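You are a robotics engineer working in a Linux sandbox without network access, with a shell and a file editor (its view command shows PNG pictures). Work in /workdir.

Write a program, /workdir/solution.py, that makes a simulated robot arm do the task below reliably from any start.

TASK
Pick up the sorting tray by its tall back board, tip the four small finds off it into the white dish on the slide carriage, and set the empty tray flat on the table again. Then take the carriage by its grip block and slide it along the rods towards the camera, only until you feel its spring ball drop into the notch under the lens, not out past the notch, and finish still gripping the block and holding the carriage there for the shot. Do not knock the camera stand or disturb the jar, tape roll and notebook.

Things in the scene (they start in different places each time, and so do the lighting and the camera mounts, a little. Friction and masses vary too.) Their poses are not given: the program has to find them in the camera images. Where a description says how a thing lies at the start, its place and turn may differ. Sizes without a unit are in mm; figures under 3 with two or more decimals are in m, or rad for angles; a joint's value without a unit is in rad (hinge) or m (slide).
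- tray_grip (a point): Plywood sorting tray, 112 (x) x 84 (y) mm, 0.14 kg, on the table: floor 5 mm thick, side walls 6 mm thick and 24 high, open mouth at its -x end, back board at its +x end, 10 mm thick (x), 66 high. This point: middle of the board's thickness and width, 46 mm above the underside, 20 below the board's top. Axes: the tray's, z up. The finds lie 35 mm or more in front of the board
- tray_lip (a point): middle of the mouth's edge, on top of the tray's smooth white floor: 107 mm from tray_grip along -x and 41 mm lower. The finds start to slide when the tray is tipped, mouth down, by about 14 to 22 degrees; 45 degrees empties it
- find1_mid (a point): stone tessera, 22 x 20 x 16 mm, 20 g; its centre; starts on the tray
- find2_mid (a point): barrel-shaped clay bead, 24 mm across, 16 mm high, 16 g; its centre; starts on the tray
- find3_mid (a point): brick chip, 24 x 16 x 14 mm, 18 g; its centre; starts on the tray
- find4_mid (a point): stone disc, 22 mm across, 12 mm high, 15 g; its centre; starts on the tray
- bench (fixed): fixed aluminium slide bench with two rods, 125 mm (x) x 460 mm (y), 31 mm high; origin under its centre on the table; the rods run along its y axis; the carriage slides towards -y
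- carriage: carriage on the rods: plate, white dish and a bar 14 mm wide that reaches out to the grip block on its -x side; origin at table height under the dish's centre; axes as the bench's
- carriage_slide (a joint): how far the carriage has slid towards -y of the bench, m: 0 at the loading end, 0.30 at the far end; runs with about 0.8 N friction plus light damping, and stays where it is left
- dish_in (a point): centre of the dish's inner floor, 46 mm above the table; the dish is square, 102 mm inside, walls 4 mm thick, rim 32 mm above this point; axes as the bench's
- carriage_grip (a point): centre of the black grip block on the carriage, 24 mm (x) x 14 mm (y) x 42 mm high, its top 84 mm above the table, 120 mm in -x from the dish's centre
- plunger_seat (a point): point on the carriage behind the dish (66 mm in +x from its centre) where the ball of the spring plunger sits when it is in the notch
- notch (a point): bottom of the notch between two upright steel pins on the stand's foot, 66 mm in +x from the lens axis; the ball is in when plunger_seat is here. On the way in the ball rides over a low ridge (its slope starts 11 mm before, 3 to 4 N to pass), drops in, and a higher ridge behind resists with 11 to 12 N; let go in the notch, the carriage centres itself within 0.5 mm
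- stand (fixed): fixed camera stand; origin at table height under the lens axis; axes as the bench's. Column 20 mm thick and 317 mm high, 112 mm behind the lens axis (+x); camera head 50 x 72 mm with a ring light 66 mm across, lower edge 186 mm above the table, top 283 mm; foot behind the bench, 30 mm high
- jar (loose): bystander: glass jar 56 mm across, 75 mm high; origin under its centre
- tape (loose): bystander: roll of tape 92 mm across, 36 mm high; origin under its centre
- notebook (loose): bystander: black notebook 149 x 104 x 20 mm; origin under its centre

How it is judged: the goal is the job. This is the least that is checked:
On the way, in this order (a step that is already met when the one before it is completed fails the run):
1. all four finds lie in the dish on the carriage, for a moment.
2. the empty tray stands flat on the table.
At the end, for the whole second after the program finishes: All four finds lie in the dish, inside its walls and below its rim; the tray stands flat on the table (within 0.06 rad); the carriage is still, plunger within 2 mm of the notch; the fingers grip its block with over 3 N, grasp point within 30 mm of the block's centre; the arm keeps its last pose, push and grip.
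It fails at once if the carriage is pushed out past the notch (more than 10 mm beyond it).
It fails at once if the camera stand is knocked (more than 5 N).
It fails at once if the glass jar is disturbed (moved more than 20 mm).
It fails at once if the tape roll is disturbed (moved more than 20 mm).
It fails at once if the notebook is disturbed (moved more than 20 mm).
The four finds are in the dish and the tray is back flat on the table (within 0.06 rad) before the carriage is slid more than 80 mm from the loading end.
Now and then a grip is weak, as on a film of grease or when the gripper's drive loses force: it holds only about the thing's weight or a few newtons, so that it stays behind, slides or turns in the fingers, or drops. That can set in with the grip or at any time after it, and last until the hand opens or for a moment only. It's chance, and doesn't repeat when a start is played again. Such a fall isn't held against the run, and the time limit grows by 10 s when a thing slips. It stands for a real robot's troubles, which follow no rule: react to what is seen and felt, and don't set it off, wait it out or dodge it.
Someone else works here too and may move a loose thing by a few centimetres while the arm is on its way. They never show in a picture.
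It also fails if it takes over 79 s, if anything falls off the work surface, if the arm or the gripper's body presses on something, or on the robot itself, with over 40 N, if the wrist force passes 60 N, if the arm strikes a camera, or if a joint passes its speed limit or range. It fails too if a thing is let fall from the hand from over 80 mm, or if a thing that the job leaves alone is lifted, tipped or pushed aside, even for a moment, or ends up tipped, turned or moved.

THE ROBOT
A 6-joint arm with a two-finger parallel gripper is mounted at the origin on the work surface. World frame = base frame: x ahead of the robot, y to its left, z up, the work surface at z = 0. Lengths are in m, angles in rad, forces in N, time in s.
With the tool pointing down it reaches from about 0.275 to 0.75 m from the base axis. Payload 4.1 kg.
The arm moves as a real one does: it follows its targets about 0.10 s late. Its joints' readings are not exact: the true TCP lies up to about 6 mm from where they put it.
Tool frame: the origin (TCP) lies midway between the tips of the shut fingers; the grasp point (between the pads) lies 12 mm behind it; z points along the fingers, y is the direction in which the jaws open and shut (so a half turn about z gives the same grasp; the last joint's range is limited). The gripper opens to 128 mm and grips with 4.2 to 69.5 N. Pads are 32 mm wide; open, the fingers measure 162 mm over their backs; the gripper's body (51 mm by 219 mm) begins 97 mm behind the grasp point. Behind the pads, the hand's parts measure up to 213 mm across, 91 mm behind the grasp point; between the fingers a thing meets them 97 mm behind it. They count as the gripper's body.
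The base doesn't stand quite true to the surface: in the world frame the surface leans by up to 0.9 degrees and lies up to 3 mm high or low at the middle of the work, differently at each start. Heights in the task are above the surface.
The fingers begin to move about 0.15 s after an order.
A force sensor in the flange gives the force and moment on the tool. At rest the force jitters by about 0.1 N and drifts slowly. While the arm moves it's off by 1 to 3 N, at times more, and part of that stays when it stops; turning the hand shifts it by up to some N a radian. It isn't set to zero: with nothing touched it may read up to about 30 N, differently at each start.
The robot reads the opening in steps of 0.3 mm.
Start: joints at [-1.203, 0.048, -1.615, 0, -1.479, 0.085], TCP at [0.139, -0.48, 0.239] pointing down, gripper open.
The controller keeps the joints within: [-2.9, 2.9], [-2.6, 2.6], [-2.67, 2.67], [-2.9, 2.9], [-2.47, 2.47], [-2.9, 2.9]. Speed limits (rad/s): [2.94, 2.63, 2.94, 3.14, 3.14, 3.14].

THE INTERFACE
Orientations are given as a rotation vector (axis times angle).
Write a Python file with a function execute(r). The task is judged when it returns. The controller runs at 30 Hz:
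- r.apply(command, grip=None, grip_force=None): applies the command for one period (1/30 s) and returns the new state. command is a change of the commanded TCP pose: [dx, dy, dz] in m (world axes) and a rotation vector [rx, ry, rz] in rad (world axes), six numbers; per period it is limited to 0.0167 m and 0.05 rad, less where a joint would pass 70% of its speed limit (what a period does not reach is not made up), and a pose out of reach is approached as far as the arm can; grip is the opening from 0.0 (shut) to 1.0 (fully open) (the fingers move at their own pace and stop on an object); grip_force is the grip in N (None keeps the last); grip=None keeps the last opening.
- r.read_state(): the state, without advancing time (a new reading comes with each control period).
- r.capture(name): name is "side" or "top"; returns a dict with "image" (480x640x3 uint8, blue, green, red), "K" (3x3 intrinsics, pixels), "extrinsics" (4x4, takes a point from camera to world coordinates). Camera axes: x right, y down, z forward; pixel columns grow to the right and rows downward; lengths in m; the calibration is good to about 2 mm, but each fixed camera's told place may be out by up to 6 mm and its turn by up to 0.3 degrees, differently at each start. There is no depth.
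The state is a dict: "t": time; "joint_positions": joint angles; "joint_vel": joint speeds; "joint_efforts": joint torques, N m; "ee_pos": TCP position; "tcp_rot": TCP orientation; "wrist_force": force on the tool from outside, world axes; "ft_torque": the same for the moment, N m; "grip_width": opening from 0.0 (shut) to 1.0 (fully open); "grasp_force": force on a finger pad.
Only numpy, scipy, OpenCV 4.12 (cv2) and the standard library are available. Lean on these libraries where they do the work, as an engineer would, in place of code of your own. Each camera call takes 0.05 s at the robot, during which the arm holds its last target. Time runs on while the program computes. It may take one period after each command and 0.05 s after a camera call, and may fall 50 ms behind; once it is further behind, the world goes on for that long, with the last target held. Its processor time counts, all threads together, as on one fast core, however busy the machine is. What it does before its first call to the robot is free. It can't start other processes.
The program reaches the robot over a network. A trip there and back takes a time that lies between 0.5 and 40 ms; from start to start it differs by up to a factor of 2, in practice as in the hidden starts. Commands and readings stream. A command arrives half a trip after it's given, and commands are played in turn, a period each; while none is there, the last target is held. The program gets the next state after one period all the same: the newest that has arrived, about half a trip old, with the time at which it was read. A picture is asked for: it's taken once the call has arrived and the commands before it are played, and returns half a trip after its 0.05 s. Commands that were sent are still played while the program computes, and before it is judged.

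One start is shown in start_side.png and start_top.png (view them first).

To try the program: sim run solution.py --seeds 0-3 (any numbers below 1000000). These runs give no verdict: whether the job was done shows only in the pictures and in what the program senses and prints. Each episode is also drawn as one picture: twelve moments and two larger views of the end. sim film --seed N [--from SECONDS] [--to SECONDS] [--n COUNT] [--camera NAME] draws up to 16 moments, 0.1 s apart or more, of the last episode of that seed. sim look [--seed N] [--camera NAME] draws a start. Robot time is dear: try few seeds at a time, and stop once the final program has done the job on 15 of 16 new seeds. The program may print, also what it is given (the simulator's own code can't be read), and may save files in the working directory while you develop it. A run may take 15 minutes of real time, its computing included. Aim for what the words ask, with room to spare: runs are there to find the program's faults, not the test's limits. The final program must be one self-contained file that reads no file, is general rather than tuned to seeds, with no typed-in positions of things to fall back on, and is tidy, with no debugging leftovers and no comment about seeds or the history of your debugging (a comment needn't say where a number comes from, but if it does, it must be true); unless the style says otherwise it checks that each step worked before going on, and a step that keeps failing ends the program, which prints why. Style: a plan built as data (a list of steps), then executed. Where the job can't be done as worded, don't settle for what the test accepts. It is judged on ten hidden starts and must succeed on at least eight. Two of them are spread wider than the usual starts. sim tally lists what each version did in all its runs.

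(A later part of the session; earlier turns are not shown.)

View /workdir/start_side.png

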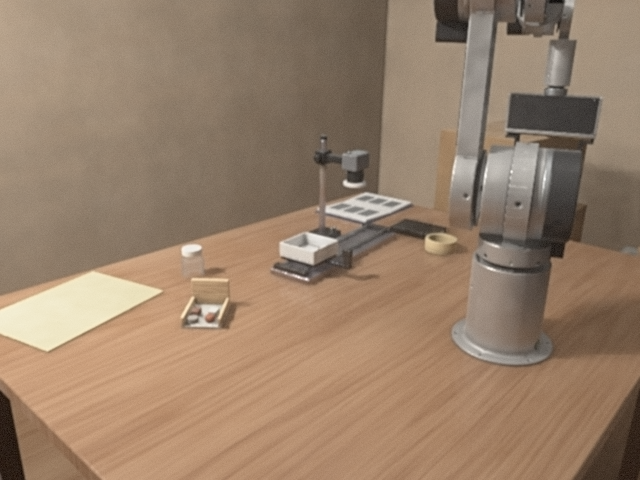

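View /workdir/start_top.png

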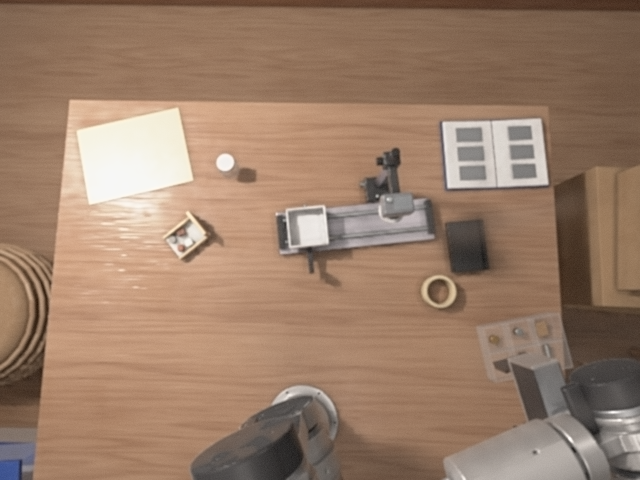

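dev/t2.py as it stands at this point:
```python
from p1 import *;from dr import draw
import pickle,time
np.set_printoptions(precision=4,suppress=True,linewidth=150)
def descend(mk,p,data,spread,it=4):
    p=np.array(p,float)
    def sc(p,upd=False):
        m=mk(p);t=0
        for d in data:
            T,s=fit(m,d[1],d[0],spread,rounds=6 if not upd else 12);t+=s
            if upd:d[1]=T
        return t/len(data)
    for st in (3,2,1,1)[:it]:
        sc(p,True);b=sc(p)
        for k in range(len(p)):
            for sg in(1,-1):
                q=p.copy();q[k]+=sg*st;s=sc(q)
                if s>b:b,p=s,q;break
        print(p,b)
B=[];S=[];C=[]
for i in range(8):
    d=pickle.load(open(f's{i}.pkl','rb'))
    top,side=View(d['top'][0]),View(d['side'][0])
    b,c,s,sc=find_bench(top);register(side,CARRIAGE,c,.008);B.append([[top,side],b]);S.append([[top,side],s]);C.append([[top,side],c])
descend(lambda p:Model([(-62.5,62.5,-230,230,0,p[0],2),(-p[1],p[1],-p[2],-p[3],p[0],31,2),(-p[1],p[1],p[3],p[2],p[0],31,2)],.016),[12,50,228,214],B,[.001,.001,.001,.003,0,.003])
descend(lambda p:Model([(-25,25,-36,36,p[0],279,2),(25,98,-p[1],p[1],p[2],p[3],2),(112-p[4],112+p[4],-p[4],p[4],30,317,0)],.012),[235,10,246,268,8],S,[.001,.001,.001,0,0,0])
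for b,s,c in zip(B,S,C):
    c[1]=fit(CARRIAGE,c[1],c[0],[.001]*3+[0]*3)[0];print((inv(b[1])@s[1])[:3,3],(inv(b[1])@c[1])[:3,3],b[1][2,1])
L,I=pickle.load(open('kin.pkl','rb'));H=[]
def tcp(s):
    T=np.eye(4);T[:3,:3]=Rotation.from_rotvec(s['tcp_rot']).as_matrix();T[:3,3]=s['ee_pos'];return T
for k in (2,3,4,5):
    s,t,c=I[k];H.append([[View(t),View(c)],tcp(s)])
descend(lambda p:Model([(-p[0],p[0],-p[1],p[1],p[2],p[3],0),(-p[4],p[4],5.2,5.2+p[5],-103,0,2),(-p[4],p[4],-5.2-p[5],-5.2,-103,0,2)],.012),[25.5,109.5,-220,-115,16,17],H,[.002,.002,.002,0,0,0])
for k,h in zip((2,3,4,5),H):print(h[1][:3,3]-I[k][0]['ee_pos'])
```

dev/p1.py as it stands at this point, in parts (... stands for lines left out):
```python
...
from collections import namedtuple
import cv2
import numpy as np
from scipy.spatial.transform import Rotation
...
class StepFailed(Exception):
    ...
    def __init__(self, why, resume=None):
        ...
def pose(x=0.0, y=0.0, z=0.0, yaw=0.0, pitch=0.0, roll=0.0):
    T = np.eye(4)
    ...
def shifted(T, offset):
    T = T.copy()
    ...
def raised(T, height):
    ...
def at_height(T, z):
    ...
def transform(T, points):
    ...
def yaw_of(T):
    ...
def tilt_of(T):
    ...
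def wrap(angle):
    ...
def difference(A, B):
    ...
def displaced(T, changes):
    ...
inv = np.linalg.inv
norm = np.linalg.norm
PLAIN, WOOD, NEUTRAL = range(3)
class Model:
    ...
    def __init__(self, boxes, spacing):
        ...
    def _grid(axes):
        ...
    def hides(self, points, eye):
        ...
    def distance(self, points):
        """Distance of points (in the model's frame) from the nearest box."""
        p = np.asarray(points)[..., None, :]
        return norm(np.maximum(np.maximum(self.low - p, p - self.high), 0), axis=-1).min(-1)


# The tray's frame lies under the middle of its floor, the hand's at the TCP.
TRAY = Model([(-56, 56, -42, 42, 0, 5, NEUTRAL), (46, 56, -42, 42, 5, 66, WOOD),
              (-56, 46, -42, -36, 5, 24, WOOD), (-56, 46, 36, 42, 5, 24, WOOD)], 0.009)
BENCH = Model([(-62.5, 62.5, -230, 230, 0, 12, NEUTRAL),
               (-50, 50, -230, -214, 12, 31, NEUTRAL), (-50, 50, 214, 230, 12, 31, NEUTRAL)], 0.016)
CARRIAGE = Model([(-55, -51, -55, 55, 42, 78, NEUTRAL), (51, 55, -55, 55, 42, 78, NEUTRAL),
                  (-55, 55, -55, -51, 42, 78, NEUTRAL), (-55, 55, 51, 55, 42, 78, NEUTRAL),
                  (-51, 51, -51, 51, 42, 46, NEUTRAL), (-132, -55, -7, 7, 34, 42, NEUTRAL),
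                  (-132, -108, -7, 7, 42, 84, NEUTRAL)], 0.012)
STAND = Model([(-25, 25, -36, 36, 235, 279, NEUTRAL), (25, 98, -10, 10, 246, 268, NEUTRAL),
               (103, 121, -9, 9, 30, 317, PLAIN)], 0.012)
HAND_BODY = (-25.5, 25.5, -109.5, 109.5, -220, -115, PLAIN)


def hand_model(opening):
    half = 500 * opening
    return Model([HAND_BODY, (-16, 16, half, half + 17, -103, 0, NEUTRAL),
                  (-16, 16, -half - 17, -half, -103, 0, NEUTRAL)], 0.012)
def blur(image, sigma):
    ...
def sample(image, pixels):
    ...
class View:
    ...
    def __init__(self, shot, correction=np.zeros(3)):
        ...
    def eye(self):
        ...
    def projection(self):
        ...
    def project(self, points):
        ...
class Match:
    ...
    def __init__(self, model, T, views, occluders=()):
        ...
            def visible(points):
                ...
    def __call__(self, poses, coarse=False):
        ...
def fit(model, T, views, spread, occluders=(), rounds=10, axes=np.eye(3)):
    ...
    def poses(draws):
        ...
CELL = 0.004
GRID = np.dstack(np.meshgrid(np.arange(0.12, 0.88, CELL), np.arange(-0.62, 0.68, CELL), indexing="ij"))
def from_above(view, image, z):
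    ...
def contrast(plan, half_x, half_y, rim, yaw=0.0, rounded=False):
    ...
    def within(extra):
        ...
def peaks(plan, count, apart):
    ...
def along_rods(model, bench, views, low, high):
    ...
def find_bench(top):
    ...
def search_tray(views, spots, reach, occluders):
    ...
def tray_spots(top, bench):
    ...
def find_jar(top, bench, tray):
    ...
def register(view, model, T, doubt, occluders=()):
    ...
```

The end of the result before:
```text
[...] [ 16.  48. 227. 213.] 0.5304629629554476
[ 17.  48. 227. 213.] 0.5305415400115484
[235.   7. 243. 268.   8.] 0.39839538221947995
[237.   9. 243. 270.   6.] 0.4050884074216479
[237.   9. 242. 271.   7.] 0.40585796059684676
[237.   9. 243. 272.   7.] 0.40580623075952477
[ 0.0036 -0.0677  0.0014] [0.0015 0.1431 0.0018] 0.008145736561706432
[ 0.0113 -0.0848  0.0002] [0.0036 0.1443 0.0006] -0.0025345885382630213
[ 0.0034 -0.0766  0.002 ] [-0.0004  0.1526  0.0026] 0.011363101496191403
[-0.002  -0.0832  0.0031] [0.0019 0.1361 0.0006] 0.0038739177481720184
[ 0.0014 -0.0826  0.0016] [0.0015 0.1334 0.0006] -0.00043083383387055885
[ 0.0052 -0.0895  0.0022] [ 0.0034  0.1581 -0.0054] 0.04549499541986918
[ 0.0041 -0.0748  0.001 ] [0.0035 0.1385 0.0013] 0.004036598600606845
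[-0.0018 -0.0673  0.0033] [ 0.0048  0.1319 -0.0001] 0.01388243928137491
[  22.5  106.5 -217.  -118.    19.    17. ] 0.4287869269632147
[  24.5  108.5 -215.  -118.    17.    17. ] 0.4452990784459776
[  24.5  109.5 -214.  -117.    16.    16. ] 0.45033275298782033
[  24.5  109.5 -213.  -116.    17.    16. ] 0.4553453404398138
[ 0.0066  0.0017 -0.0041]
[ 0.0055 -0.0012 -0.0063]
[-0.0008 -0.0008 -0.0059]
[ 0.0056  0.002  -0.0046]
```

```bash
cd /workdir/dev
cat > t3.py <<'E'
exec(open('t2.py').read().split("descend(lambda")[0])
descend(lambda p:Model([(-62.5,62.5,-230,230,0,p[0],2),(-p[1],p[1],-p[2],-p[3],p[0],31,2),(-p[1],p[1],p[3],p[2],p[0],31,2)]+[(s*p[4]-p[5],s*p[4]+p[5],-p[3],p[3],p[6],p[6]+1,0) for s in(1,-1)],.016),[12,48,228,213,35,5,22],B,[.001,.001,.001,0,0,.003])
for b,s,c in zip(B,S,C):
    print((inv(b[1])@s[1])[:3,3],(inv(b[1])@c[1])[:3,3],yaw_of(b[1]))
E
OMP_NUM_THREADS=1 python3 t3.py
```

```text
[ 12.  51. 225. 210.  35.   5.  22.] 0.44175159217909166
[ 12.  49. 225. 210.  37.   3.  20.] 0.4465724266059885
[ 11.  49. 224. 209.  38.   2.  19.] 0.4533528200538267
[ 10.  49. 224. 208.  39.   1.  20.] 0.4643267927125184
[ 0.0048 -0.0684 -0.0106] [ 0.0026  0.1425 -0.0106] -0.1193300275564753
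[ 0.01   -0.0865 -0.0127] [ 0.0067  0.1431 -0.0127] 0.10739749310752393
[-0.0055 -0.0761 -0.0072] [ 0.0009  0.1546 -0.0072] -0.10879671822899271
[ 0.0002 -0.086  -0.0087] [ 0.0028  0.1352 -0.0087] 0.016819583654127706
[ 0.0023 -0.0822 -0.0087] [ 0.002   0.1335 -0.0087] -0.105973380482403
[ 0.0057 -0.0923 -0.0073] [ 0.0033  0.1578 -0.0073] -0.06325602272966696
[ 0.0048 -0.0759 -0.0164] [ 0.0064  0.1379 -0.0164] -0.027133225633082285
[ 0.0032 -0.069  -0.0151] [ 0.0081  0.1319 -0.0151] -0.06671450184289048
```

```bash
cd /workdir/dev
python3 - <<'E'
s=open('p1.py').read()
s=s.replace("(-50, 50, -230, -214, 12, 31, NEUTRAL), (-50, 50, 214, 230, 12, 31, NEUTRAL)","(-48, 48, -227, -212, 12, 31, NEUTRAL), (-48, 48, 212, 227, 12, 31, NEUTRAL)")
s=s.replace("235, 279, NEUTRAL), (25, 98, -10, 10, 246, 268","237, 279, NEUTRAL), (25, 98, -9, 9, 243, 271").replace("(103, 121, -9, 9, 30","(105, 119, -7, 7, 30").replace("-25.5, 25.5, -109.5, 109.5, -220, -115","-25, 25, -109.5, 109.5, -213, -116")
open('p1.py','w').write(s)
E
cat > p2.py <<'E'


# ---------------------------------------------------------------- arm

PERIOD = 1 / 30
FULL_OPENING = 0.128
JOINT_RANGE = np.array([2.9, 2.6, 2.67, 2.9, 2.47, 2.9])
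JOINT_AXES = np.array([[0, 0, 1], [0, 1, 0], [0, -1, 0], [0, 0, 1], [0, -1, 0], [0, 0, 1]], float)
LINKS = np.array([[0, 0.0174, 0.3175], [0, 0, 0.3643], [0, 0, 0.4827], [0, -0.0598, 0], [0, 0, 0], [0, 0, 0.3986]])
DOWN = pose(yaw=np.pi / 2, roll=np.pi)        # fingers down, jaws along x
HALF_TURN = pose(yaw=np.pi)
WRIST = Model([(-32, 32, -32, 32, -400, -213, PLAIN)], 0.1)
FOREARM = Model([(-55, 55, -100, 70, -55, 55, PLAIN), (-48, 48, -48, 48, -480, 0, PLAIN)], 0.1)


def link_frames(q):
    """The frame at the far end of each link; the last is the TCP."""
    frames, T = [], np.eye(4)
    for turn, link in zip(Rotation.from_rotvec(JOINT_AXES * q[:, None]).as_matrix(), LINKS):
        T = T.copy()
        T[:3, :3] = T[:3, :3] @ turn
        T[:3, 3] += T[:3, :3] @ link
        frames.append(T)
    frames[-1] = T @ HALF_TURN
    return np.array(frames)


def joint_path(q, path):
    """Joint angles along a path of TCP poses, starting from q; None if the arm cannot follow it."""
    angles = []
    for T in path:
        for _ in range(12):
            frames = link_frames(q)
            error = difference(frames[-1], T)
            if norm(error) < 5e-4:
                break
            axes = np.einsum("nij,nj->ni", frames[:, :3, :3], JOINT_AXES)
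            levers = frames[-1, :3, 3] - np.vstack([np.zeros(3), frames[:-1, :3, 3]])
            q = q + np.clip(np.linalg.lstsq(np.c_[np.cross(axes, levers), axes].T, error, rcond=None)[0], -0.3, 0.3)
        else:
            return None
        if np.any(np.abs(q) > JOINT_RANGE - 0.04) or abs(q[4]) < 0.15 or abs(q[2]) < 0.25:
            return None
        angles.append(q)
    return np.array(angles)


def line(A, B, count=12):
    return list(displaced(A, np.linspace(0, 1, count)[:, None] * difference(A, B)))


def last_joint(T):
    """The last joint's angle with the fingers about upright at T."""
    x, y = T[:2, 3]
    return wrap(np.arctan2(y, x) - np.arcsin(LINKS[:, 1].sum() / np.hypot(x, y)) - yaw_of(T))


def swing(A, B, hump=0.0, pivot=np.eye(4), count=24):
    """A path round the base that turns the hand the way its last joint allows, about `pivot` (tool frame)."""
    a, b = A @ pivot, B @ pivot
    start, end = (np.array([norm(T[:2, 3]), np.arctan2(T[1, 3], T[0, 3]), T[2, 3]]) for T in (a, b))
    turn = end[1] - start[1] - (last_joint(B) - last_joint(A))
    turn += wrap(yaw_of(B) - yaw_of(A) - turn)
    path = []
    for s, T in zip(np.linspace(0, 1, count), line(a, pose(yaw=-turn) @ b, count)):
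        radius, bearing, z = start + s * (end - start)
        T = pose(yaw=s * turn) @ T
        T[:3, 3] = radius * np.cos(bearing), radius * np.sin(bearing), z + hump * np.sin(np.pi * s)
        path.append(T @ inv(pivot))
    return path


class Arm:
    """Motion and sensing. Poses are in the cameras' frame, which is `offset` from the robot's own."""

    def __init__(self, robot):
        self.robot = robot
        self.state = robot.read_state()
        self.offset = np.zeros(3)
        self.target = self.pose

    @property
    def pose(self):
        T = pose(*(self.state["ee_pos"] + self.offset))
        T[:3, :3] = Rotation.from_rotvec(self.state["tcp_rot"]).as_matrix()
        return T

    @property
    def joints(self):
        return np.array(self.state["joint_positions"])

    @property
    def force(self):
        return np.array(self.state["wrist_force"])

    @property
    def opening(self):
        return self.state["grip_width"] * FULL_OPENING

    @property
    def squeeze(self):
        return self.state["grasp_force"]

    def recalibrate(self, change):
        self.offset = self.offset + change
        self.target = shifted(self.target, change)

    def step(self, T, **grip):
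        self.state = self.robot.apply(difference(self.target, T), **grip)
        self.target = T

    def wait(self, seconds):
        """Hold still; returns the mean force over the second half of the time."""
        forces = []
        for _ in range(round(seconds / PERIOD)):
            self.step(self.target)
            forces.append(self.force)
        return np.mean(forces[len(forces) // 2:], axis=0)

    def set_jaws(self, opening, force=None):
        self.step(self.target, grip=opening / FULL_OPENING, grip_force=force)

    def follow(self, path, speed=0.35, turn_rate=1.2, until=None):
        """Follow a path smoothly; returns True if it was cut short because `until()` became true."""
        angles = joint_path(self.joints, path)
        if angles is None:
            raise StepFailed("the arm cannot reach along the path")
        legs = np.array([difference(A, B) for A, B in zip(path, path[1:])])
        times = np.max([norm(legs[:, :3], axis=1) / speed, norm(legs[:, 3:], axis=1) / turn_rate,
                        np.abs(np.diff(angles, axis=0)).max(1) / 1.5], axis=0) + 1e-6
        ramp = np.hanning(8 + int(40 * speed))[1:-1]
        pace = np.convolve(np.ones(int(times.sum() / PERIOD) + 1), ramp)
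        for s in np.interp(np.cumsum(pace) / pace.sum(), np.r_[0, np.cumsum(times)] / times.sum(), range(len(path))):
            k = min(int(s), len(legs) - 1)
            self.step(displaced(path[k], (s - k) * legs[k:k + 1])[0])
            if until is not None and until():
                return True
        return False

    def move(self, T, **options):
        return self.follow(line(self.target, T), **options)

    def lower(self, T, speed, limit):
        """Move to T but stop on contact from below; returns True if there was contact."""
        free = self.wait(0.2)[2]
        touched = self.move(T, speed=speed, until=lambda: self.force[2] - free > limit)
        if touched:
            self.step(at_height(self.target, self.pose[2, 3]))
        return touched
E
cat > p3.py <<'E'


# ---------------------------------------------------------------- the job

BOARD_HOLD = pose(0.051, 0, 0.026) @ DOWN                   # TCP on the tray
BLOCK_HOLD = pose(-0.12, 0, 0.053, np.pi / 2) @ DOWN        # TCP on the carriage
LIP = pose(-0.056)                                          # lower edge of the tray's mouth
CARRY_HEIGHT = 0.098
POUR_HEIGHT = 0.086
POUR_TILT = np.radians(47)
HAND_POINTS = np.vstack([hand_model(0.04).edges[::2], WRIST.edges])


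class Job:
    """What is known of the scene, and the steps that act on it."""

    def __init__(self, robot):
        self.robot = robot
        self.arm = Arm(robot)
        self.side_correction = np.zeros(3)
        self.bench = self.carriage = self.stand = self.tray = self.jar = None
        self.rest = self.held = self.heading = None

    def look(self):
        return [View(self.robot.capture("top")), View(self.robot.capture("side"), self.side_correction)]

    def occluders(self, hand=True):
        arm = self.arm
        things = [(WRIST, arm.pose), (FOREARM, shifted(link_frames(arm.joints)[3] @ pose(y=0.06), arm.offset)),
                  (CARRIAGE, self.carriage), (STAND, self.stand)]
        return things + [(hand_model(arm.opening), arm.pose)] * hand

    def register_hand(self, views, doubt):
        T = self.arm.pose
        seen, score = fit(hand_model(self.arm.opening), T, views, [doubt] * 3 + [0] * 3, self.occluders(False), 12)
        self.arm.recalibrate(seen[:3, 3] - T[:3, 3])
        LOG('hand', score, self.arm.offset)

    def stand_clearance(self, path):
        points = np.vstack([transform(inv(self.stand) @ T, HAND_POINTS) for T in path])
        return STAND_SPACE.distance(points).min()

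    def travel(self, T):
        for hump in np.arange(0, 0.3, 0.04):
            path = swing(self.arm.target, T, hump)
            if self.stand_clearance(path) > min(0.04, self.stand_clearance([path[0], T]) - 0.005):
                return self.arm.follow(path)
        raise StepFailed("no way past the camera stand")

    def pour_path(self, heading, held):
        over = self.carriage @ pose(yaw=heading)
        return [over @ pose(np.interp(tilt, [0.2, 0.6], [0.016, 0.026]), 0,
                            np.interp(tilt, [0, 0.2], [CARRY_HEIGHT, POUR_HEIGHT]), pitch=-tilt) @ inv(held @ LIP)
                for tilt in np.linspace(0, POUR_TILT, 13)]

    def choose_grip(self):
        options = []
        for hold in (BOARD_HOLD, BOARD_HOLD @ HALF_TURN):
            above = raised(self.tray @ hold, CARRY_HEIGHT)
            for heading in np.radians(np.arange(-15, 196, 15)):
                pour = self.pour_path(heading, inv(hold))
                room = self.stand_clearance(pour[::3])
                twists = np.array([last_joint(above), last_joint(pour[0])])
                cost = (0.2 * np.ptp(twists) + 0.1 * abs(twists[0]) + abs(heading - 0.2) + 40 * max(0, 0.07 - room)
                        + 8 * max(0, np.abs(twists).max() - 2.6))
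                if room > 0.025:
                    options.append((cost, hold, heading, above, pour))
        for _, hold, heading, above, pour in sorted(options, key=lambda option: option[0]):
            carry = swing(above, pour[0], pivot=inv(hold))
            if (self.stand_clearance(carry) > 0.025
                    and joint_path(self.arm.joints, swing(self.arm.target, above) + carry + pour) is not None):
                return hold, heading
        raise StepFailed("no way to hold and tip the tray within the arm's reach")

    def survey(self):
        top, side = views = self.look()
        self.bench, self.carriage, self.stand, score = find_bench(top)
        eye = side.eye
        register(side, CARRIAGE, self.carriage, 0.008)
        self.side_correction = self.side_correction + side.eye - eye
        self.tray, score = search_tray(views, tray_spots(top, self.bench), 0.024, [])
        self.jar = find_jar(top, self.bench, self.tray)

    def reach_for_tray(self):
        self.hold, self.heading = self.choose_grip()
        LOG('heading', self.heading)
        self.arm.set_jaws(0.038)
        self.travel(raised(self.tray @ self.hold, 0.085))
        self.arm.wait(0.2)
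        views = self.look()
        self.register_hand(views, 0.006)
        self.tray, score = search_tray(views, [self.tray[:3, 3]], 0.06, self.occluders())
        LOG('tray', score, self.tray[:3, 3], yaw_of(self.tray))

    def grip_tray(self, force):
        arm = self.arm
        arm.move(raised(self.tray @ self.hold, 0.055), speed=0.2)
        arm.wait(0.1)
        self.tray, score = search_tray(self.look(), [self.tray[:3, 3]], 0.06, self.occluders())
        LOG('tray', score, self.tray[:3, 3], yaw_of(self.tray))
        arm.move(raised(self.tray @ self.hold, 0.055), speed=0.2)
        if arm.lower(self.tray @ self.hold, 0.06, 8):
            raise StepFailed("the fingers touched something")
        self.rest = self.tray
        arm.set_jaws(0, force)
        arm.wait(0.8)
        self.held = inv(self.hold)

    def check_held(self):
        self.arm.wait(0.15)
        views = self.look()
        self.register_hand(views, 0.0015)
        T = self.arm.pose @ self.held
        self.tray, score = fit(TRAY, T, views, [0.003] * 3 + [0.03] * 3, self.occluders(), 14)
        LOG('held', score, difference(T, self.tray), self.arm.opening, self.arm.squeeze)

    def lift_tray(self):
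        self.arm.move(at_height(self.arm.target @ self.held, CARRY_HEIGHT) @ inv(self.held), speed=0.15)
        self.check_held()

    def carry_tray(self):
        self.arm.follow(swing(self.arm.target, self.pour_path(self.heading, self.held)[0], pivot=self.held), speed=0.2)
        self.check_held()

    def tip_tray(self):
        path = self.pour_path(self.heading, self.held)
        self.arm.follow(path, turn_rate=0.3)
        self.check_held()
        self.arm.follow(path[::-1])

    def set_tray_down(self):
        arm = self.arm
        arm.follow(swing(arm.target, at_height(self.rest, CARRY_HEIGHT) @ inv(self.held), pivot=self.held))
        self.check_held()
        arm.move(raised(self.rest, 0.008) @ inv(self.held), speed=0.15)
        LOG('touch', arm.lower(raised(self.rest, -0.008) @ inv(self.held), 0.015, 4), difference(self.rest, arm.pose @ self.held))
        arm.set_jaws(0.04)
        arm.wait(0.6)
        arm.move(raised(arm.target, 0.1))
        self.look()

    def grip_block(self, force):
        arm = self.arm
        hold = min((self.carriage @ BLOCK_HOLD, self.carriage @ BLOCK_HOLD @ HALF_TURN), key=lambda T: abs(last_joint(T)))
        self.travel(raised(hold, 0.06))
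        arm.wait(0.2)
        self.register_hand(self.look(), 0.0015)
        arm.lower(hold, 0.06, 8)
        arm.wait(0.3)
        arm.set_jaws(0, force)
        arm.wait(0.8)

    def slide(self):
        arm = self.arm
        ahead = -self.bench[:3, 1]
        way = (self.stand[:3, 3] - self.carriage[:3, 3]) @ ahead
        arm.move(shifted(arm.target, ahead * (way - 0.03)), speed=0.07)
        zero = arm.wait(0.5)
        arm.move(shifted(arm.target, ahead * 0.04), speed=0.008, until=lambda: (zero - arm.force) @ ahead > 8)
        arm.wait(0.5)
        arm.move(shifted(arm.target, -ahead * 0.006), speed=0.003)
        arm.wait(0.5)


STAND_SPACE = Model([(-36, 130, -38, 38, 186, 285, PLAIN), (95, 130, -15, 15, 0, 320, PLAIN)], 0.1)
Step = namedtuple("Step", "name action settings")
PLAN = [Step(n, getattr(Job, n), k) for n, k in [('survey', {}), ('reach_for_tray', {}), ('grip_tray', dict(force=50)), ('lift_tray', {}), ('carry_tray', {}), ('tip_tray', {}), ('set_tray_down', {}), ('grip_block', dict(force=25)), ('slide', {})]]


def execute(r):
    job = Job(r)
    for step in PLAN:
        step.action(job, **step.settings)
E
cat > tail.py <<'E'

# ---- development harness
import pickle, hashlib, traceback
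np.set_printoptions(precision=4, suppress=True, linewidth=170)
_R = dict(states=[], shots=[], job=None, step='')
def LOG(*a):
    print('   %.1f' % (_R['states'][-1]['t'] if _R['states'] else 0), *[round(float(x), 4) if isinstance(x, (float, np.floating)) else x for x in a])
def _snap():
    j = _R['job']
    return dict({k: v for k, v in vars(j).items() if isinstance(v, (np.ndarray, float, bool))}, offset=j.arm.offset, hand=j.arm.pose, state=j.arm.state, step=_R['step'])
class _Rec:
    def __init__(s, r): s.r = r
    def read_state(s): return s.r.read_state()
    def apply(s, c, **k):
        st = s.r.apply(c, **k); _R['states'].append(dict(st, step=_R['step'], target=_R['job'].arm.target[:3, 3] - _R['job'].arm.offset)); return st
    def capture(s, n):
        c = s.r.capture(n); _R['shots'].append((n, c, _snap())); return c
def _wrap(st):
    def f(job, **k):
        _R['job'] = job; _R['step'] = st.name; LOG('>', st.name)
        return st.action(job, **k)
    return st._replace(action=f)
PLAN = [_wrap(s) for s in PLAN]
_execute = execute
def execute(r):
    try: _execute(_Rec(r))
    except Exception: print(traceback.format_exc())
    h = hashlib.md5(_R['shots'][0][1]['extrinsics'].tobytes()).hexdigest()[:6]
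    pickle.dump(dict(states=_R['states'], shots=_R['shots'], job=_snap()), open(f'log_{h}.pkl', 'wb')); print('FILE', h)
E
cat > go.sh <<'E'
#!/bin/bash
cd /workdir; cat dev/p1.py dev/p2.py dev/p3.py dev/tail.py $2 > dev/run.py
sim run dev/run.py --seeds $1 > dev/out.txt; cat dev/out.txt >> dev/all.txt
awk '/^seed [0-9]+:/{s=$2;sub(":","",s)} /FILE/{print "mv log_"$2".pkl dev/L"s".pkl"}' dev/out.txt | sh
cat dev/out.txt
E
chmod +x go.sh; time ./go.sh 0-2
```

```text
seed 0: ran (40.78 s, 0.84 s of it while the program computed)
  peaks (forces smoothed over 0.04 s; joint_speed as a share of its limit): {'wrist_N': 41.83, 'joint_speed': 0.53}
  printed:
       0.0 > survey
       0.0 > reach_for_tray
       0.0 heading 0.2618
       5.0 hand 0.551 [ 0.0091 -0.0009  0.0026]
       5.0 tray 0.6001 [0.4313 0.4244 0.0043] 2.37
       5.0 > grip_tray
       6.1 tray 0.5316 [0.4311 0.4247 0.0014] 2.3785
       9.1 > lift_tray
       10.2 hand 0.5374 [ 0.0083 -0.0008  0.0029]
       10.2 held 0.4555 [ 0.0044  0.0072 -0.0044  0.0561 -0.0111  0.1107] 0.0098 49.971
       10.2 > carry_tray
       13.2 hand 0.4217 [ 0.0064 -0.0004 -0.0003]
       13.2 held 0.5266 [ 0.0003  0.0011  0.0043  0.0189  0.0022 -0.0115] 0.0098 49.97
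       13.2 > tip_tray
       16.9 hand 0.4798 [ 0.0068 -0.0009 -0.0007]
       16.9 held 0.5756 [ 0.0005  0.001  -0.001   0.0559  0.0153  0.0073] 0.0098 50.0
       18.5 > set_tray_down
       21.1 hand 0.558 [ 0.0084 -0.0004  0.0034]
       21.1 held 0.4621 [ 0.     -0.0002  0.0017  0.0045 -0.0132 -0.0189] 0.0098 50.0001
       23.2 touch True [ 0.0002 -0.0005  0.0011  0.0004 -0.0007  0.0001]
       24.8 > grip_block
       26.7 hand 0.4386 [0.0032 0.0017 0.0011]
       29.4 > slide
    FILE 3d7375
seed 1: ran (41.73 s, 0.78 s of it while the program computed)
  peaks (forces smoothed over 0.04 s; joint_speed as a share of its limit): {'wrist_N': 25.19, 'joint_speed': 0.5}
  printed:
       0.0 > survey
       0.0 > reach_for_tray
       0.0 heading 0.2618
       4.7 hand 0.4555 [-0.0019  0.0071  0.0067]
       4.7 tray 0.5261 [0.4429 0.4046 0.0029] -2.2665
       4.7 > grip_tray
       5.7 tray 0.5148 [0.4429 0.4045 0.0027] -2.2689
       8.7 > lift_tray
       9.9 hand 0.3881 [-0.005   0.0086  0.006 ]
       9.9 held 0.5738 [ 0.0018 -0.002  -0.     -0.0183  0.0288  0.0063] 0.0098 49.9568
       9.9 > carry_tray
       12.8 hand 0.3973 [-0.0052  0.0044  0.0068]
       12.8 held 0.5205 [-0.0034  0.0032  0.0023  0.0398  0.0864 -0.0309] 0.0098 49.9551
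       12.8 > tip_tray
       16.5 hand 0.3727 [-0.0024  0.0049  0.004 ]
       16.5 held 0.5642 [ 0.0003  0.0001  0.0031  0.0304  0.0383 -0.0482] 0.0098 49.9998
       18.2 > set_tray_down
       21.2 hand 0.4032 [-0.0021  0.0079  0.0067]
       21.2 held 0.6082 [-0.0005 -0.0001 -0.0007  0.012   0.0305  0.0032] 0.0098 50.0009
       23.3 touch True [ 0.0001  0.     -0.0002 -0.0002 -0.0001  0.0001]
       24.9 > grip_block
       26.7 hand 0.3213 [-0.0074  0.0043  0.0068]
       29.5 > slide
    FILE 31bc22
seed 2: ran (38.69 s, 0.78 s of it while the program computed)
  peaks (forces smoothed over 0.04 s; joint_speed as a share of its limit): {'wrist_N': 53.89, 'joint_speed': 0.52}
  printed:
       0.0 > survey
       0.0 > reach_for_tray
       0.0 heading 0.2618
       4.4 hand 0.4501 [ 0.0055 -0.001   0.0024]
       4.4 tray 0.5685 [ 0.4634  0.3238 -0.0011] -1.8
       4.4 > grip_tray
       5.5 tray 0.5445 [ 0.4635  0.3236 -0.0014] -1.804
       8.4 > lift_tray
       9.6 hand 0.429 [ 0.0047 -0.002   0.0012]
       9.6 held 0.5469 [ 0.003   0.0023  0.0034 -0.0023 -0.0251  0.0085] 0.0098 49.9213
       9.6 > carry_tray
       11.9 hand 0.4736 [ 0.0057 -0.0021  0.0049]
       11.9 held 0.5214 [-0.0003  0.0008  0.0024 -0.0065  0.0072 -0.0058] 0.0098 49.9236
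       11.9 > tip_tray
       15.6 hand 0.4675 [ 0.0053 -0.0013  0.0017]
       15.6 held 0.5778 [ 0.0005 -0.0006 -0.0005  0.0071  0.0063 -0.0356] 0.0098 50.0004
       17.3 > set_tray_down
       19.7 hand 0.4238 [ 0.005  -0.0014  0.0021]
       19.7 held 0.5978 [ 0.0037  0.0023  0.002  -0.0014 -0.0217 -0.0089] 0.0098 50.0007
       21.8 touch True [ 0.0004 -0.0005  0.0005 -0.0003 -0.0018  0.    ]
       23.4 > grip_block
       24.8 hand 0.415 [ 0.0052 -0.0001  0.0019]
       27.5 > slide
    FILE 52a94e
seed 0 drawn, picture: /workdir/pics/film_12_0.png
seed 1 drawn, picture: /workdir/pics/film_12_1.png
seed 2 drawn, picture: /workdir/pics/film_12_2.png
3 run

real	0m30.469s
user	0m0.030s
sys	0m0.016s
```

View /workdir/pics/film_12_0.png

```bash
cd /workdir/dev; python3 -c "import matplotlib" ; cat > f.py <<'E'
import pickle,numpy as np,sys
np.set_printoptions(precision=1,suppress=True,linewidth=170)
for sd in (0,1,2):
    d=pickle.load(open(f'L{sd}.pkl','rb'));S=d['states'];B=d['job']['bench'][:3,:3]
    for n in dict.fromkeys(s['step'] for s in S):
        F=np.array([s['wrist_force'] for s in S if s['step']==n]);F=(F-F[0])@B;print(sd,n,F.min(0),F.max(0),F[-1],np.abs(F).max(1).argmax(),len(F))
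    if sd==2:
        G=[s for s in S if s['step']=='grip_block'][-26:];L=[s for s in S if s['step']=='slide']
        for s in G[::2]+L[:100:5]+L[100::3]: print(round(s['t'],2),(s['target']-G[0]['target'])@B*1000,(s['ee_pos']-G[0]['target'])@B*1000,(s['wrist_force']-G[0]['wrist_force'])@B,round(s['grip_width']*128,1),round(s['grasp_force'],1))
E
python3 f.py
```

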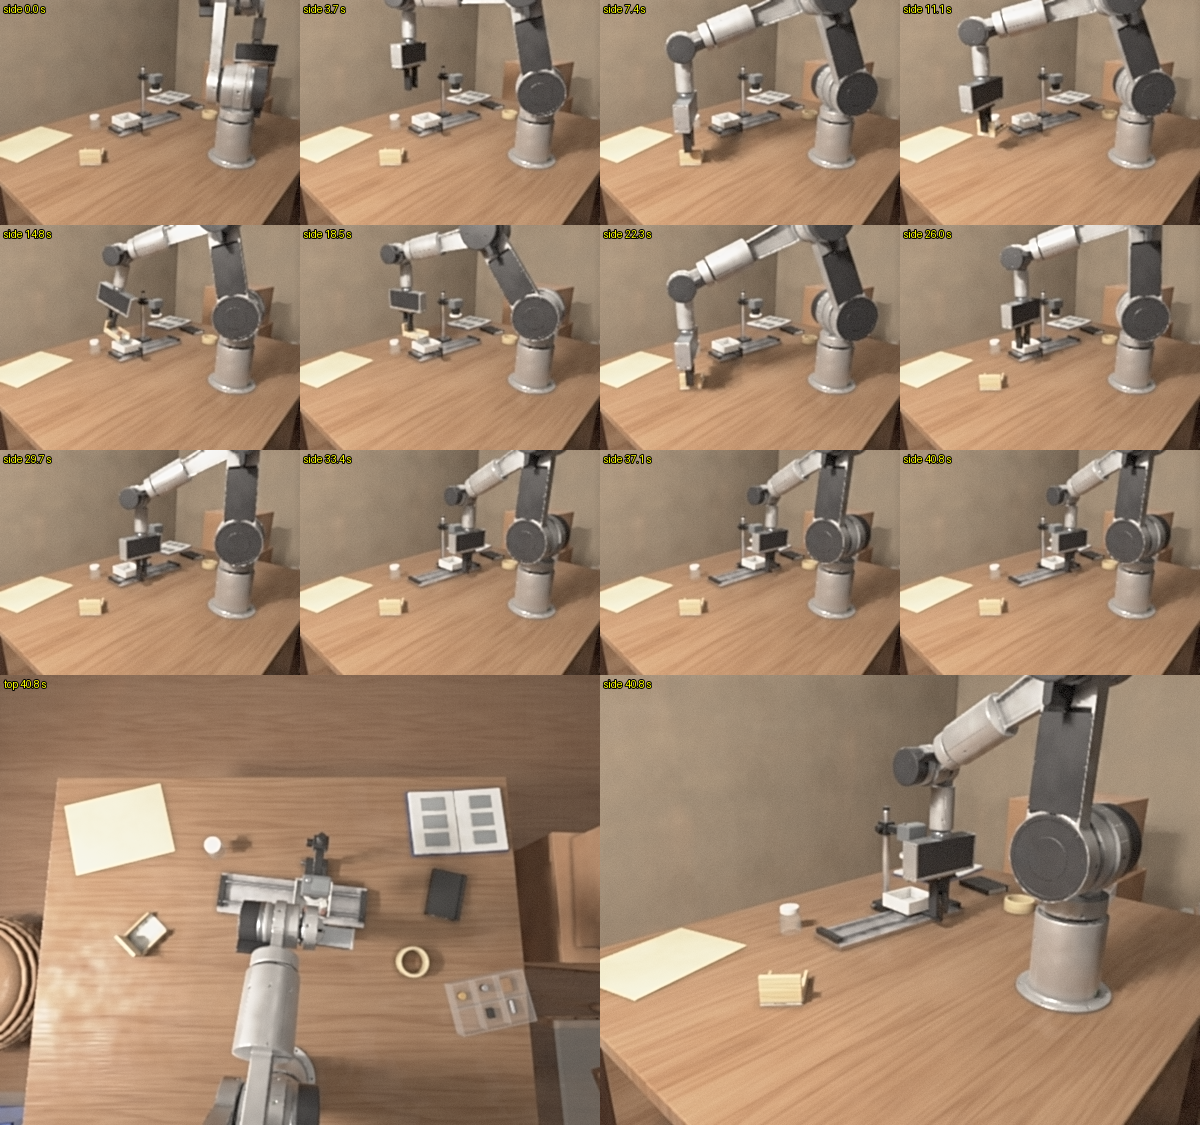

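```text
0 reach_for_tray [ -9.3 -11.5  -2.4] [0.  1.  1.8] [ -7.8 -11.5  -0.4] 133 134
0 grip_tray [-0.4 -1.4 -1.9] [1.7 1.3 2.5] [-0.1 -0.2 -1.6] 10 102
0 lift_tray [-0.9 -0.5 -1.6] [1.7 1.4 0.6] [-0.2  0.5 -0.1] 15 35
0 carry_tray [-2.8 -0.4 -2.1] [ 9.4 12.7  1.4] [ 8.3 11.  -0. ] 63 85
0 tip_tray [-2.6 -1.2 -1. ] [1.4 0.9 3.9] [0.4 0.1 0.9] 129 151
0 set_tray_down [-14.3 -15.3  -2.9] [ 1.   0.2 28.2] [ -9.1 -11.1   0.9] 136 184
0 grip_block [-3.1 -0.3 -1.6] [1.  7.2 2.4] [-2.9  6.8  1.9] 76 131
0 slide [ -2.4  -5.1 -39.6] [23.1 13.1  1.8] [ 18.6  -2.4 -33.9] 146 302
1 reach_for_tray [-2.4 -0.7 -2.6] [3.5 3.9 3.1] [ 2.   1.9 -0. ] 103 123
1 grip_tray [-0.8 -0.6 -2.4] [1.5 1.3 1.8] [-0.1  0.  -2.3] 88 102
1 lift_tray [-0.6 -0.8 -2.5] [0.7 1.1 1.1] [-0.2  0.1 -0.4] 9 35
1 carry_tray [-8.2 -0.3 -1.5] [1.8 8.6 2.5] [-7.9  6.8  0.3] 66 84
1 tip_tray [-3.3 -1.5 -2.9] [1.3 1.8 1.3] [ 1. -0.  1.] 123 152
1 set_tray_down [-0.2 -8.1 -2.1] [10.   1.7 32.5] [ 8.  -6.   1.4] 149 197
1 grip_block [-2.  -0.  -2.9] [2.6 4.5 1.2] [-1.6  3.3 -2.9] 89 128
1 slide [-4.6 -4.1 -4.4] [ 9.3 13.4  3.6] [ 8.7 -2.6 -2.6] 235 328
2 reach_for_tray [-2.  -2.5 -3.1] [2.2 3.5 1.9] [0.2 1.4 0.7] 102 116
2 grip_tray [-1.7 -1.6 -2.3] [0.8 0.4 2.9] [-1.4 -0.9  1. ] 86 101
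2 lift_tray [-0.1 -0.5 -7. ] [2.1 1.5 0. ] [ 1.4  0.6 -3.9] 9 35
2 carry_tray [-4.2 -0.8 -2. ] [0.5 2.9 1.7] [-2.9  0.1  0.2] 48 67
2 tip_tray [-2.1 -1.3 -1.4] [1.1 1.  2.6] [0.1 0.2 0.7] 140 153
2 set_tray_down [-0.5 -3.5 -1.9] [4.4 2.2 8.5] [ 3.3 -0.2  1.7] 132 179
2 grip_block [-1.7 -6.6 -2. ] [0.9 2.  1.1] [-1.5 -0.2  0.2] 98 114
2 slide [ -2.9  -3.9 -49.6] [25.9 13.5  2.2] [ 20.3  -2.1 -42.8] 122 297
26.64 [0. 0. 0.] [-0.1 -0.7  0.5] [0. 0. 0.] 39.9 0.0
26.71 [0. 0. 0.] [ 0.1 -0.5  0.8] [-0.3  0.1 -0.2] 39.9 0.0
26.77 [0. 0. 0.] [ 0.2 -0.5  0.8] [-0.3 -0.   0.1] 39.9 0.0
26.84 [0. 0. 0.] [ 0.3 -0.5  0.9] [-0.3 -0.3 -0. ] 37.6 0.0
26.91 [0. 0. 0.] [ 0.2 -0.5  0.8] [-0.4 -0.1  0.4] 26.9 0.0
26.98 [0. 0. 0.] [ 0.3 -0.4  0.9] [-0.3 -6.1 -1.8] 13.9 21.3
27.04 [0. 0. 0.] [ 0.3 -0.4  0.9] [-1.3  0.1  0.2] 14.2 25.0
27.11 [0. 0. 0.] [ 0.3 -0.4  0.9] [-1.2  0.   0.4] 14.2 25.0
27.18 [0. 0. 0.] [ 0.3 -0.4  0.9] [-1.2  0.2  0.5] 14.2 25.0
27.24 [0. 0. 0.] [ 0.3 -0.4  0.9] [-1.3  0.2  0.4] 14.2 25.0
27.31 [0. 0. 0.] [ 0.3 -0.4  0.9] [-1.2  0.2  0.7] 14.2 25.0
27.38 [0. 0. 0.] [ 0.3 -0.4  0.9] [-1.3 -0.   0.5] 14.2 25.0
27.44 [0. 0. 0.] [ 0.3 -0.4  0.8] [-1.2  0.1  0.4] 14.2 25.0
27.51 [0. 0. 0.] [ 0.3 -0.4  0.9] [-1.5  0.3  0.5] 14.2 25.0
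27.68 [-0.  -3.8  0. ] [ 0.3 -1.1  0.9] [-4.5  1.6 -0.7] 14.2 25.0
27.84 [  0.  -15.1   0. ] [  0.4 -10.    0.8] [-2.2  1.6 -1.7] 14.2 25.0
28.01 [ -0.  -26.7   0. ] [  0.5 -22.5   0.7] [ 3.9  2.1 -8.7] 14.2 24.9
28.18 [ -0.  -38.3   0. ] [  0.6 -34.1   0.6] [  4.8   2.  -11. ] 14.2 25.0
28.34 [  0.  -49.9   0. ] [  0.7 -45.4   0.5] [  6.3   1.8 -12.1] 14.2 25.0
28.51 [  0.  -61.6   0. ] [  0.8 -57.    0.4] [  7.7   2.1 -15.6] 14.2 24.9
28.68 [  0.  -73.2   0. ] [  0.9 -68.6   0.4] [  9.5   1.9 -17.1] 14.2 24.9
28.84 [  0.  -84.8   0. ] [  1.1 -80.2   0.3] [  9.8   2.4 -19. ] 14.2 24.9
29.01 [  0.  -96.4   0. ] [  1.2 -91.8   0.2] [ 10.9   2.2 -21.8] 14.2 24.9
29.18 [  -0. -108.    0.] [   1.3 -103.4    0.1] [ 11.6   2.  -23.6] 14.2 24.9
29.34 [  -0.  -119.6    0. ] [   1.4 -115.1    0. ] [ 13.    2.5 -26. ] 14.2 24.9
29.51 [   0.  -131.2    0. ] [   1.5 -126.7   -0.1] [ 14.    2.6 -27.9] 14.2 24.9
29.68 [   0.  -142.9    0. ] [   1.6 -138.3   -0.2] [ 14.2   2.2 -30.3] 14.2 24.9
29.84 [  -0.  -154.5    0. ] [   1.7 -149.9   -0.3] [ 15.2   2.  -33.7] 14.2 24.9
30.01 [   0.  -166.1    0. ] [   1.8 -161.5   -0.4] [ 16.8   2.  -35.5] 14.2 24.9
30.18 [   0.  -177.7    0. ] [   1.9 -173.2   -0.5] [ 17.6   3.1 -37.8] 14.2 24.9
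30.34 [   0.  -189.3    0. ] [   2.  -184.8   -0.6] [ 19.1   2.2 -39.4] 14.2 24.9
30.51 [   0.  -198.8    0. ] [   2.1 -195.9   -0.7] [ 20.4   2.  -45.5] 14.2 24.9
30.68 [   0.  -199.8    0. ] [   2.2 -200.7   -0.7] [ 21.2   2.  -47.7] 14.2 24.9
30.84 [   0.  -199.8    0. ] [   2.2 -200.7   -0.7] [ 21.4   1.6 -47.9] 14.2 25.0
30.94 [   0.  -199.8    0. ] [   2.2 -200.7   -0.7] [ 21.5   1.4 -47.7] 14.2 25.0
31.04 [   0.  -199.8    0. ] [   2.2 -200.7   -0.7] [ 21.1   1.4 -47.9] 14.2 25.0
31.14 [   0.  -199.8    0. ] [   2.2 -200.7   -0.7] [ 21.4   1.5 -47.8] 14.2 25.0
31.24 [  -0.  -200.2    0. ] [   2.2 -200.7   -0.7] [ 21.4   1.3 -47.6] 14.2 25.0
31.34 [   0. -201.    0.] [   2.2 -200.8   -0.7] [ 21.5   2.2 -47.2] 14.2 24.9
31.44 [   0.  -201.7    0. ] [   2.2 -201.5   -0.7] [ 22.1   2.4 -47.8] 14.2 24.9
31.54 [   0.  -202.5    0. ] [   2.2 -202.3   -0.7] [ 21.8   2.3 -48.8] 14.2 24.9
31.64 [   0.  -203.3    0. ] [   2.2 -203.1   -0.7] [ 22.2   2.5 -47.9] 14.2 24.9
31.74 [   0.  -204.1    0. ] [   2.2 -203.9   -0.7] [ 22.6   2.5 -46.5] 14.2 24.9
31.84 [   0.  -204.9    0. ] [   2.3 -204.7   -0.7] [ 22.5   2.6 -46.9] 14.2 24.9
31.94 [  -0.  -205.7    0. ] [   2.3 -205.5   -0.7] [ 22.5   2.6 -46.1] 14.2 24.9
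32.04 [   0.  -206.5    0. ] [   2.3 -206.3   -0.7] [ 22.6   2.6 -45.9] 14.2 24.9
32.14 [   0.  -207.3    0. ] [   2.3 -207.1   -0.8] [ 23.    2.5 -46.2] 14.2 24.9
32.24 [  -0.  -208.1    0. ] [   2.3 -207.9   -0.8] [ 22.9   2.4 -46.4] 14.2 24.9
32.34 [   0.  -208.9    0. ] [   2.3 -208.7   -0.8] [ 23.4   2.6 -46.4] 14.2 24.9
32.44 [   0.  -209.7    0. ] [   2.3 -209.5   -0.8] [ 22.9   2.6 -46.8] 14.2 24.9
32.54 [   0.  -210.5    0. ] [   2.3 -210.3   -0.8] [ 22.7   2.4 -46.7] 14.2 24.9
32.64 [   0.  -211.3    0. ] [   2.3 -211.    -0.8] [ 22.8   4.  -46.9] 14.2 24.9
32.74 [   0.  -212.1    0. ] [   2.3 -211.2   -0.8] [ 21.5   6.8 -45.1] 14.2 24.9
32.84 [   0.  -212.9    0. ] [   2.3 -211.9   -0.8] [ 22.2   6.7 -45.6] 14.2 24.9
32.94 [   0.  -213.7    0. ] [   2.3 -212.7   -0.8] [ 23.    5.4 -46.4] 14.2 24.9
33.04 [   0.  -214.5    0. ] [   2.3 -213.5   -0.8] [ 22.5   5.2 -45.6] 14.2 24.9
33.14 [   0.  -215.3    0. ] [   2.3 -214.4   -0.8] [ 23.3   4.2 -46.7] 14.2 24.9
33.24 [   0.  -216.1    0. ] [   2.3 -215.2   -0.8] [ 23.2   3.5 -46.7] 14.2 24.9
33.34 [   0.  -216.8    0. ] [   2.3 -216.1   -0.9] [ 23.4   3.3 -46.8] 14.2 25.0
33.44 [  -0.  -217.6    0. ] [   2.4 -216.9   -0.9] [ 23.9   2.5 -47.2] 14.2 25.0
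33.54 [   0.  -218.4    0. ] [   2.4 -217.7   -0.9] [ 23.2   2.2 -47.4] 14.2 25.0
33.64 [   0.  -219.2    0. ] [   2.4 -218.6   -0.9] [ 23.6   1.8 -47.3] 14.2 25.0
33.74 [   0. -220.    0.] [   2.4 -219.4   -0.9] [ 23.5   0.5 -47.5] 14.2 25.0
33.84 [   0.  -220.8    0. ] [   2.4 -220.2   -0.9] [ 23.9   0.2 -48.1] 14.2 25.0
33.94 [   0.  -221.6    0. ] [   2.4 -221.2   -0.9] [ 24.4  -1.  -48.5] 14.2 25.0
34.04 [   0.  -222.4    0. ] [   2.4 -222.    -0.9] [ 22.9   5.2 -46.5] 14.2 25.0
34.14 [   0.  -223.2    0. ] [   2.4 -222.1   -0.9] [ 21.5   9.2 -44.3] 14.2 24.9
34.24 [  -0.  -223.7    0. ] [   2.4 -222.2   -0.9] [ 21.1  12.7 -42.8] 14.2 24.9
34.34 [  -0.  -223.7    0. ] [   2.4 -222.2   -0.9] [ 20.8  13.7 -43. ] 14.2 24.9
34.44 [  -0.  -223.7    0. ] [   2.4 -222.2   -0.9] [ 20.8  13.7 -43. ] 14.2 24.9
34.54 [  -0.  -223.7    0. ] [   2.4 -222.2   -0.9] [ 20.7  13.6 -43. ] 14.2 24.9
34.64 [  -0.  -223.7    0. ] [   2.4 -222.2   -0.9] [ 20.8  13.5 -42.9] 14.2 24.9
34.74 [  -0.  -223.7    0. ] [   2.4 -222.2   -0.9] [ 20.6  13.7 -43. ] 14.2 24.9
34.84 [  -0.  -223.6    0. ] [   2.4 -222.2   -0.9] [ 20.9  13.6 -42.9] 14.2 24.9
34.94 [  -0.  -223.3    0. ] [   2.4 -222.2   -0.9] [ 20.8  13.7 -43.1] 14.2 24.9
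35.04 [   0. -223.    0.] [   2.4 -222.2   -0.9] [ 20.9  12.6 -43. ] 14.2 24.9
35.14 [  -0.  -222.7    0. ] [   2.4 -222.1   -0.9] [ 20.8   9.  -43.3] 14.2 24.9
35.24 [  -0.  -222.4    0. ] [   2.4 -222.    -0.9] [ 20.8   7.2 -43.9] 14.2 24.9
35.34 [  -0.  -222.1    0. ] [   2.4 -222.    -0.9] [ 20.7   5.4 -45.1] 14.2 24.9
35.44 [  -0.  -221.8    0. ] [   2.4 -222.    -0.9] [ 20.5   4.  -46.4] 14.2 24.9
35.54 [   0.  -221.5    0. ] [   2.4 -221.9   -0.9] [ 20.3   2.4 -47.9] 14.2 24.9
35.64 [   0.  -221.2    0. ] [   2.4 -221.9   -0.9] [ 20.9   0.9 -48.2] 14.2 25.0
35.74 [   0.  -220.9    0. ] [   2.4 -221.9   -0.9] [ 20.8  -0.4 -48.5] 14.2 25.0
35.84 [  -0.  -220.6    0. ] [   2.4 -221.8   -0.9] [ 21.1  -1.9 -48.5] 14.2 25.0
35.94 [  -0.  -220.3    0. ] [   2.4 -221.8   -0.9] [ 21.   -3.2 -48.6] 14.2 25.0
36.04 [  -0. -220.    0.] [   2.4 -221.6   -0.9] [ 20.8  -3.4 -47.6] 14.2 25.0
36.14 [  -0.  -219.7    0. ] [   2.4 -221.3   -0.9] [ 20.   -3.2 -46.7] 14.2 25.0
36.24 [  -0.  -219.5    0. ] [   2.4 -221.    -0.9] [ 20.   -3.1 -46.2] 14.2 25.0
36.34 [   0.  -219.2    0. ] [   2.4 -220.7   -0.9] [ 19.6  -2.9 -45.4] 14.2 25.0
36.44 [  -0.  -218.9    0. ] [   2.4 -220.4   -0.9] [ 19.1  -3.  -44.9] 14.2 25.0
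36.54 [  -0.  -218.6    0. ] [   2.4 -220.1   -0.9] [ 19.1  -2.7 -43.9] 14.2 25.0
36.64 [  -0.  -218.3    0. ] [   2.4 -219.8   -0.9] [ 19.1  -2.6 -43.8] 14.2 25.0
36.74 [  -0. -218.    0.] [   2.3 -219.5   -0.9] [ 18.9  -2.3 -42.8] 14.2 25.0
36.84 [  -0.  -217.8    0. ] [   2.4 -219.2   -0.9] [ 18.8  -1.8 -42.8] 14.2 25.0
36.94 [  -0.  -217.7    0. ] [   2.4 -219.    -0.9] [ 19.1  -2.  -42.2] 14.2 25.0
37.04 [  -0.  -217.7    0. ] [   2.4 -218.9   -0.9] [ 18.9  -1.9 -42.2] 14.2 25.0
37.14 [  -0.  -217.7    0. ] [   2.3 -218.9   -0.9] [ 18.9  -1.7 -42.3] 14.2 25.0
37.24 [  -0.  -217.7    0. ] [   2.4 -218.9   -0.9] [ 18.9  -1.9 -42.1] 14.2 25.0
37.34 [  -0.  -217.7    0. ] [   2.4 -218.9   -0.9] [ 19.   -1.8 -42.3] 14.2 25.0
Traceback (most recent call last):
  File "<string>", line 1, in <module>
    import matplotlib
ModuleNotFoundError: No module named 'matplotlib'
```

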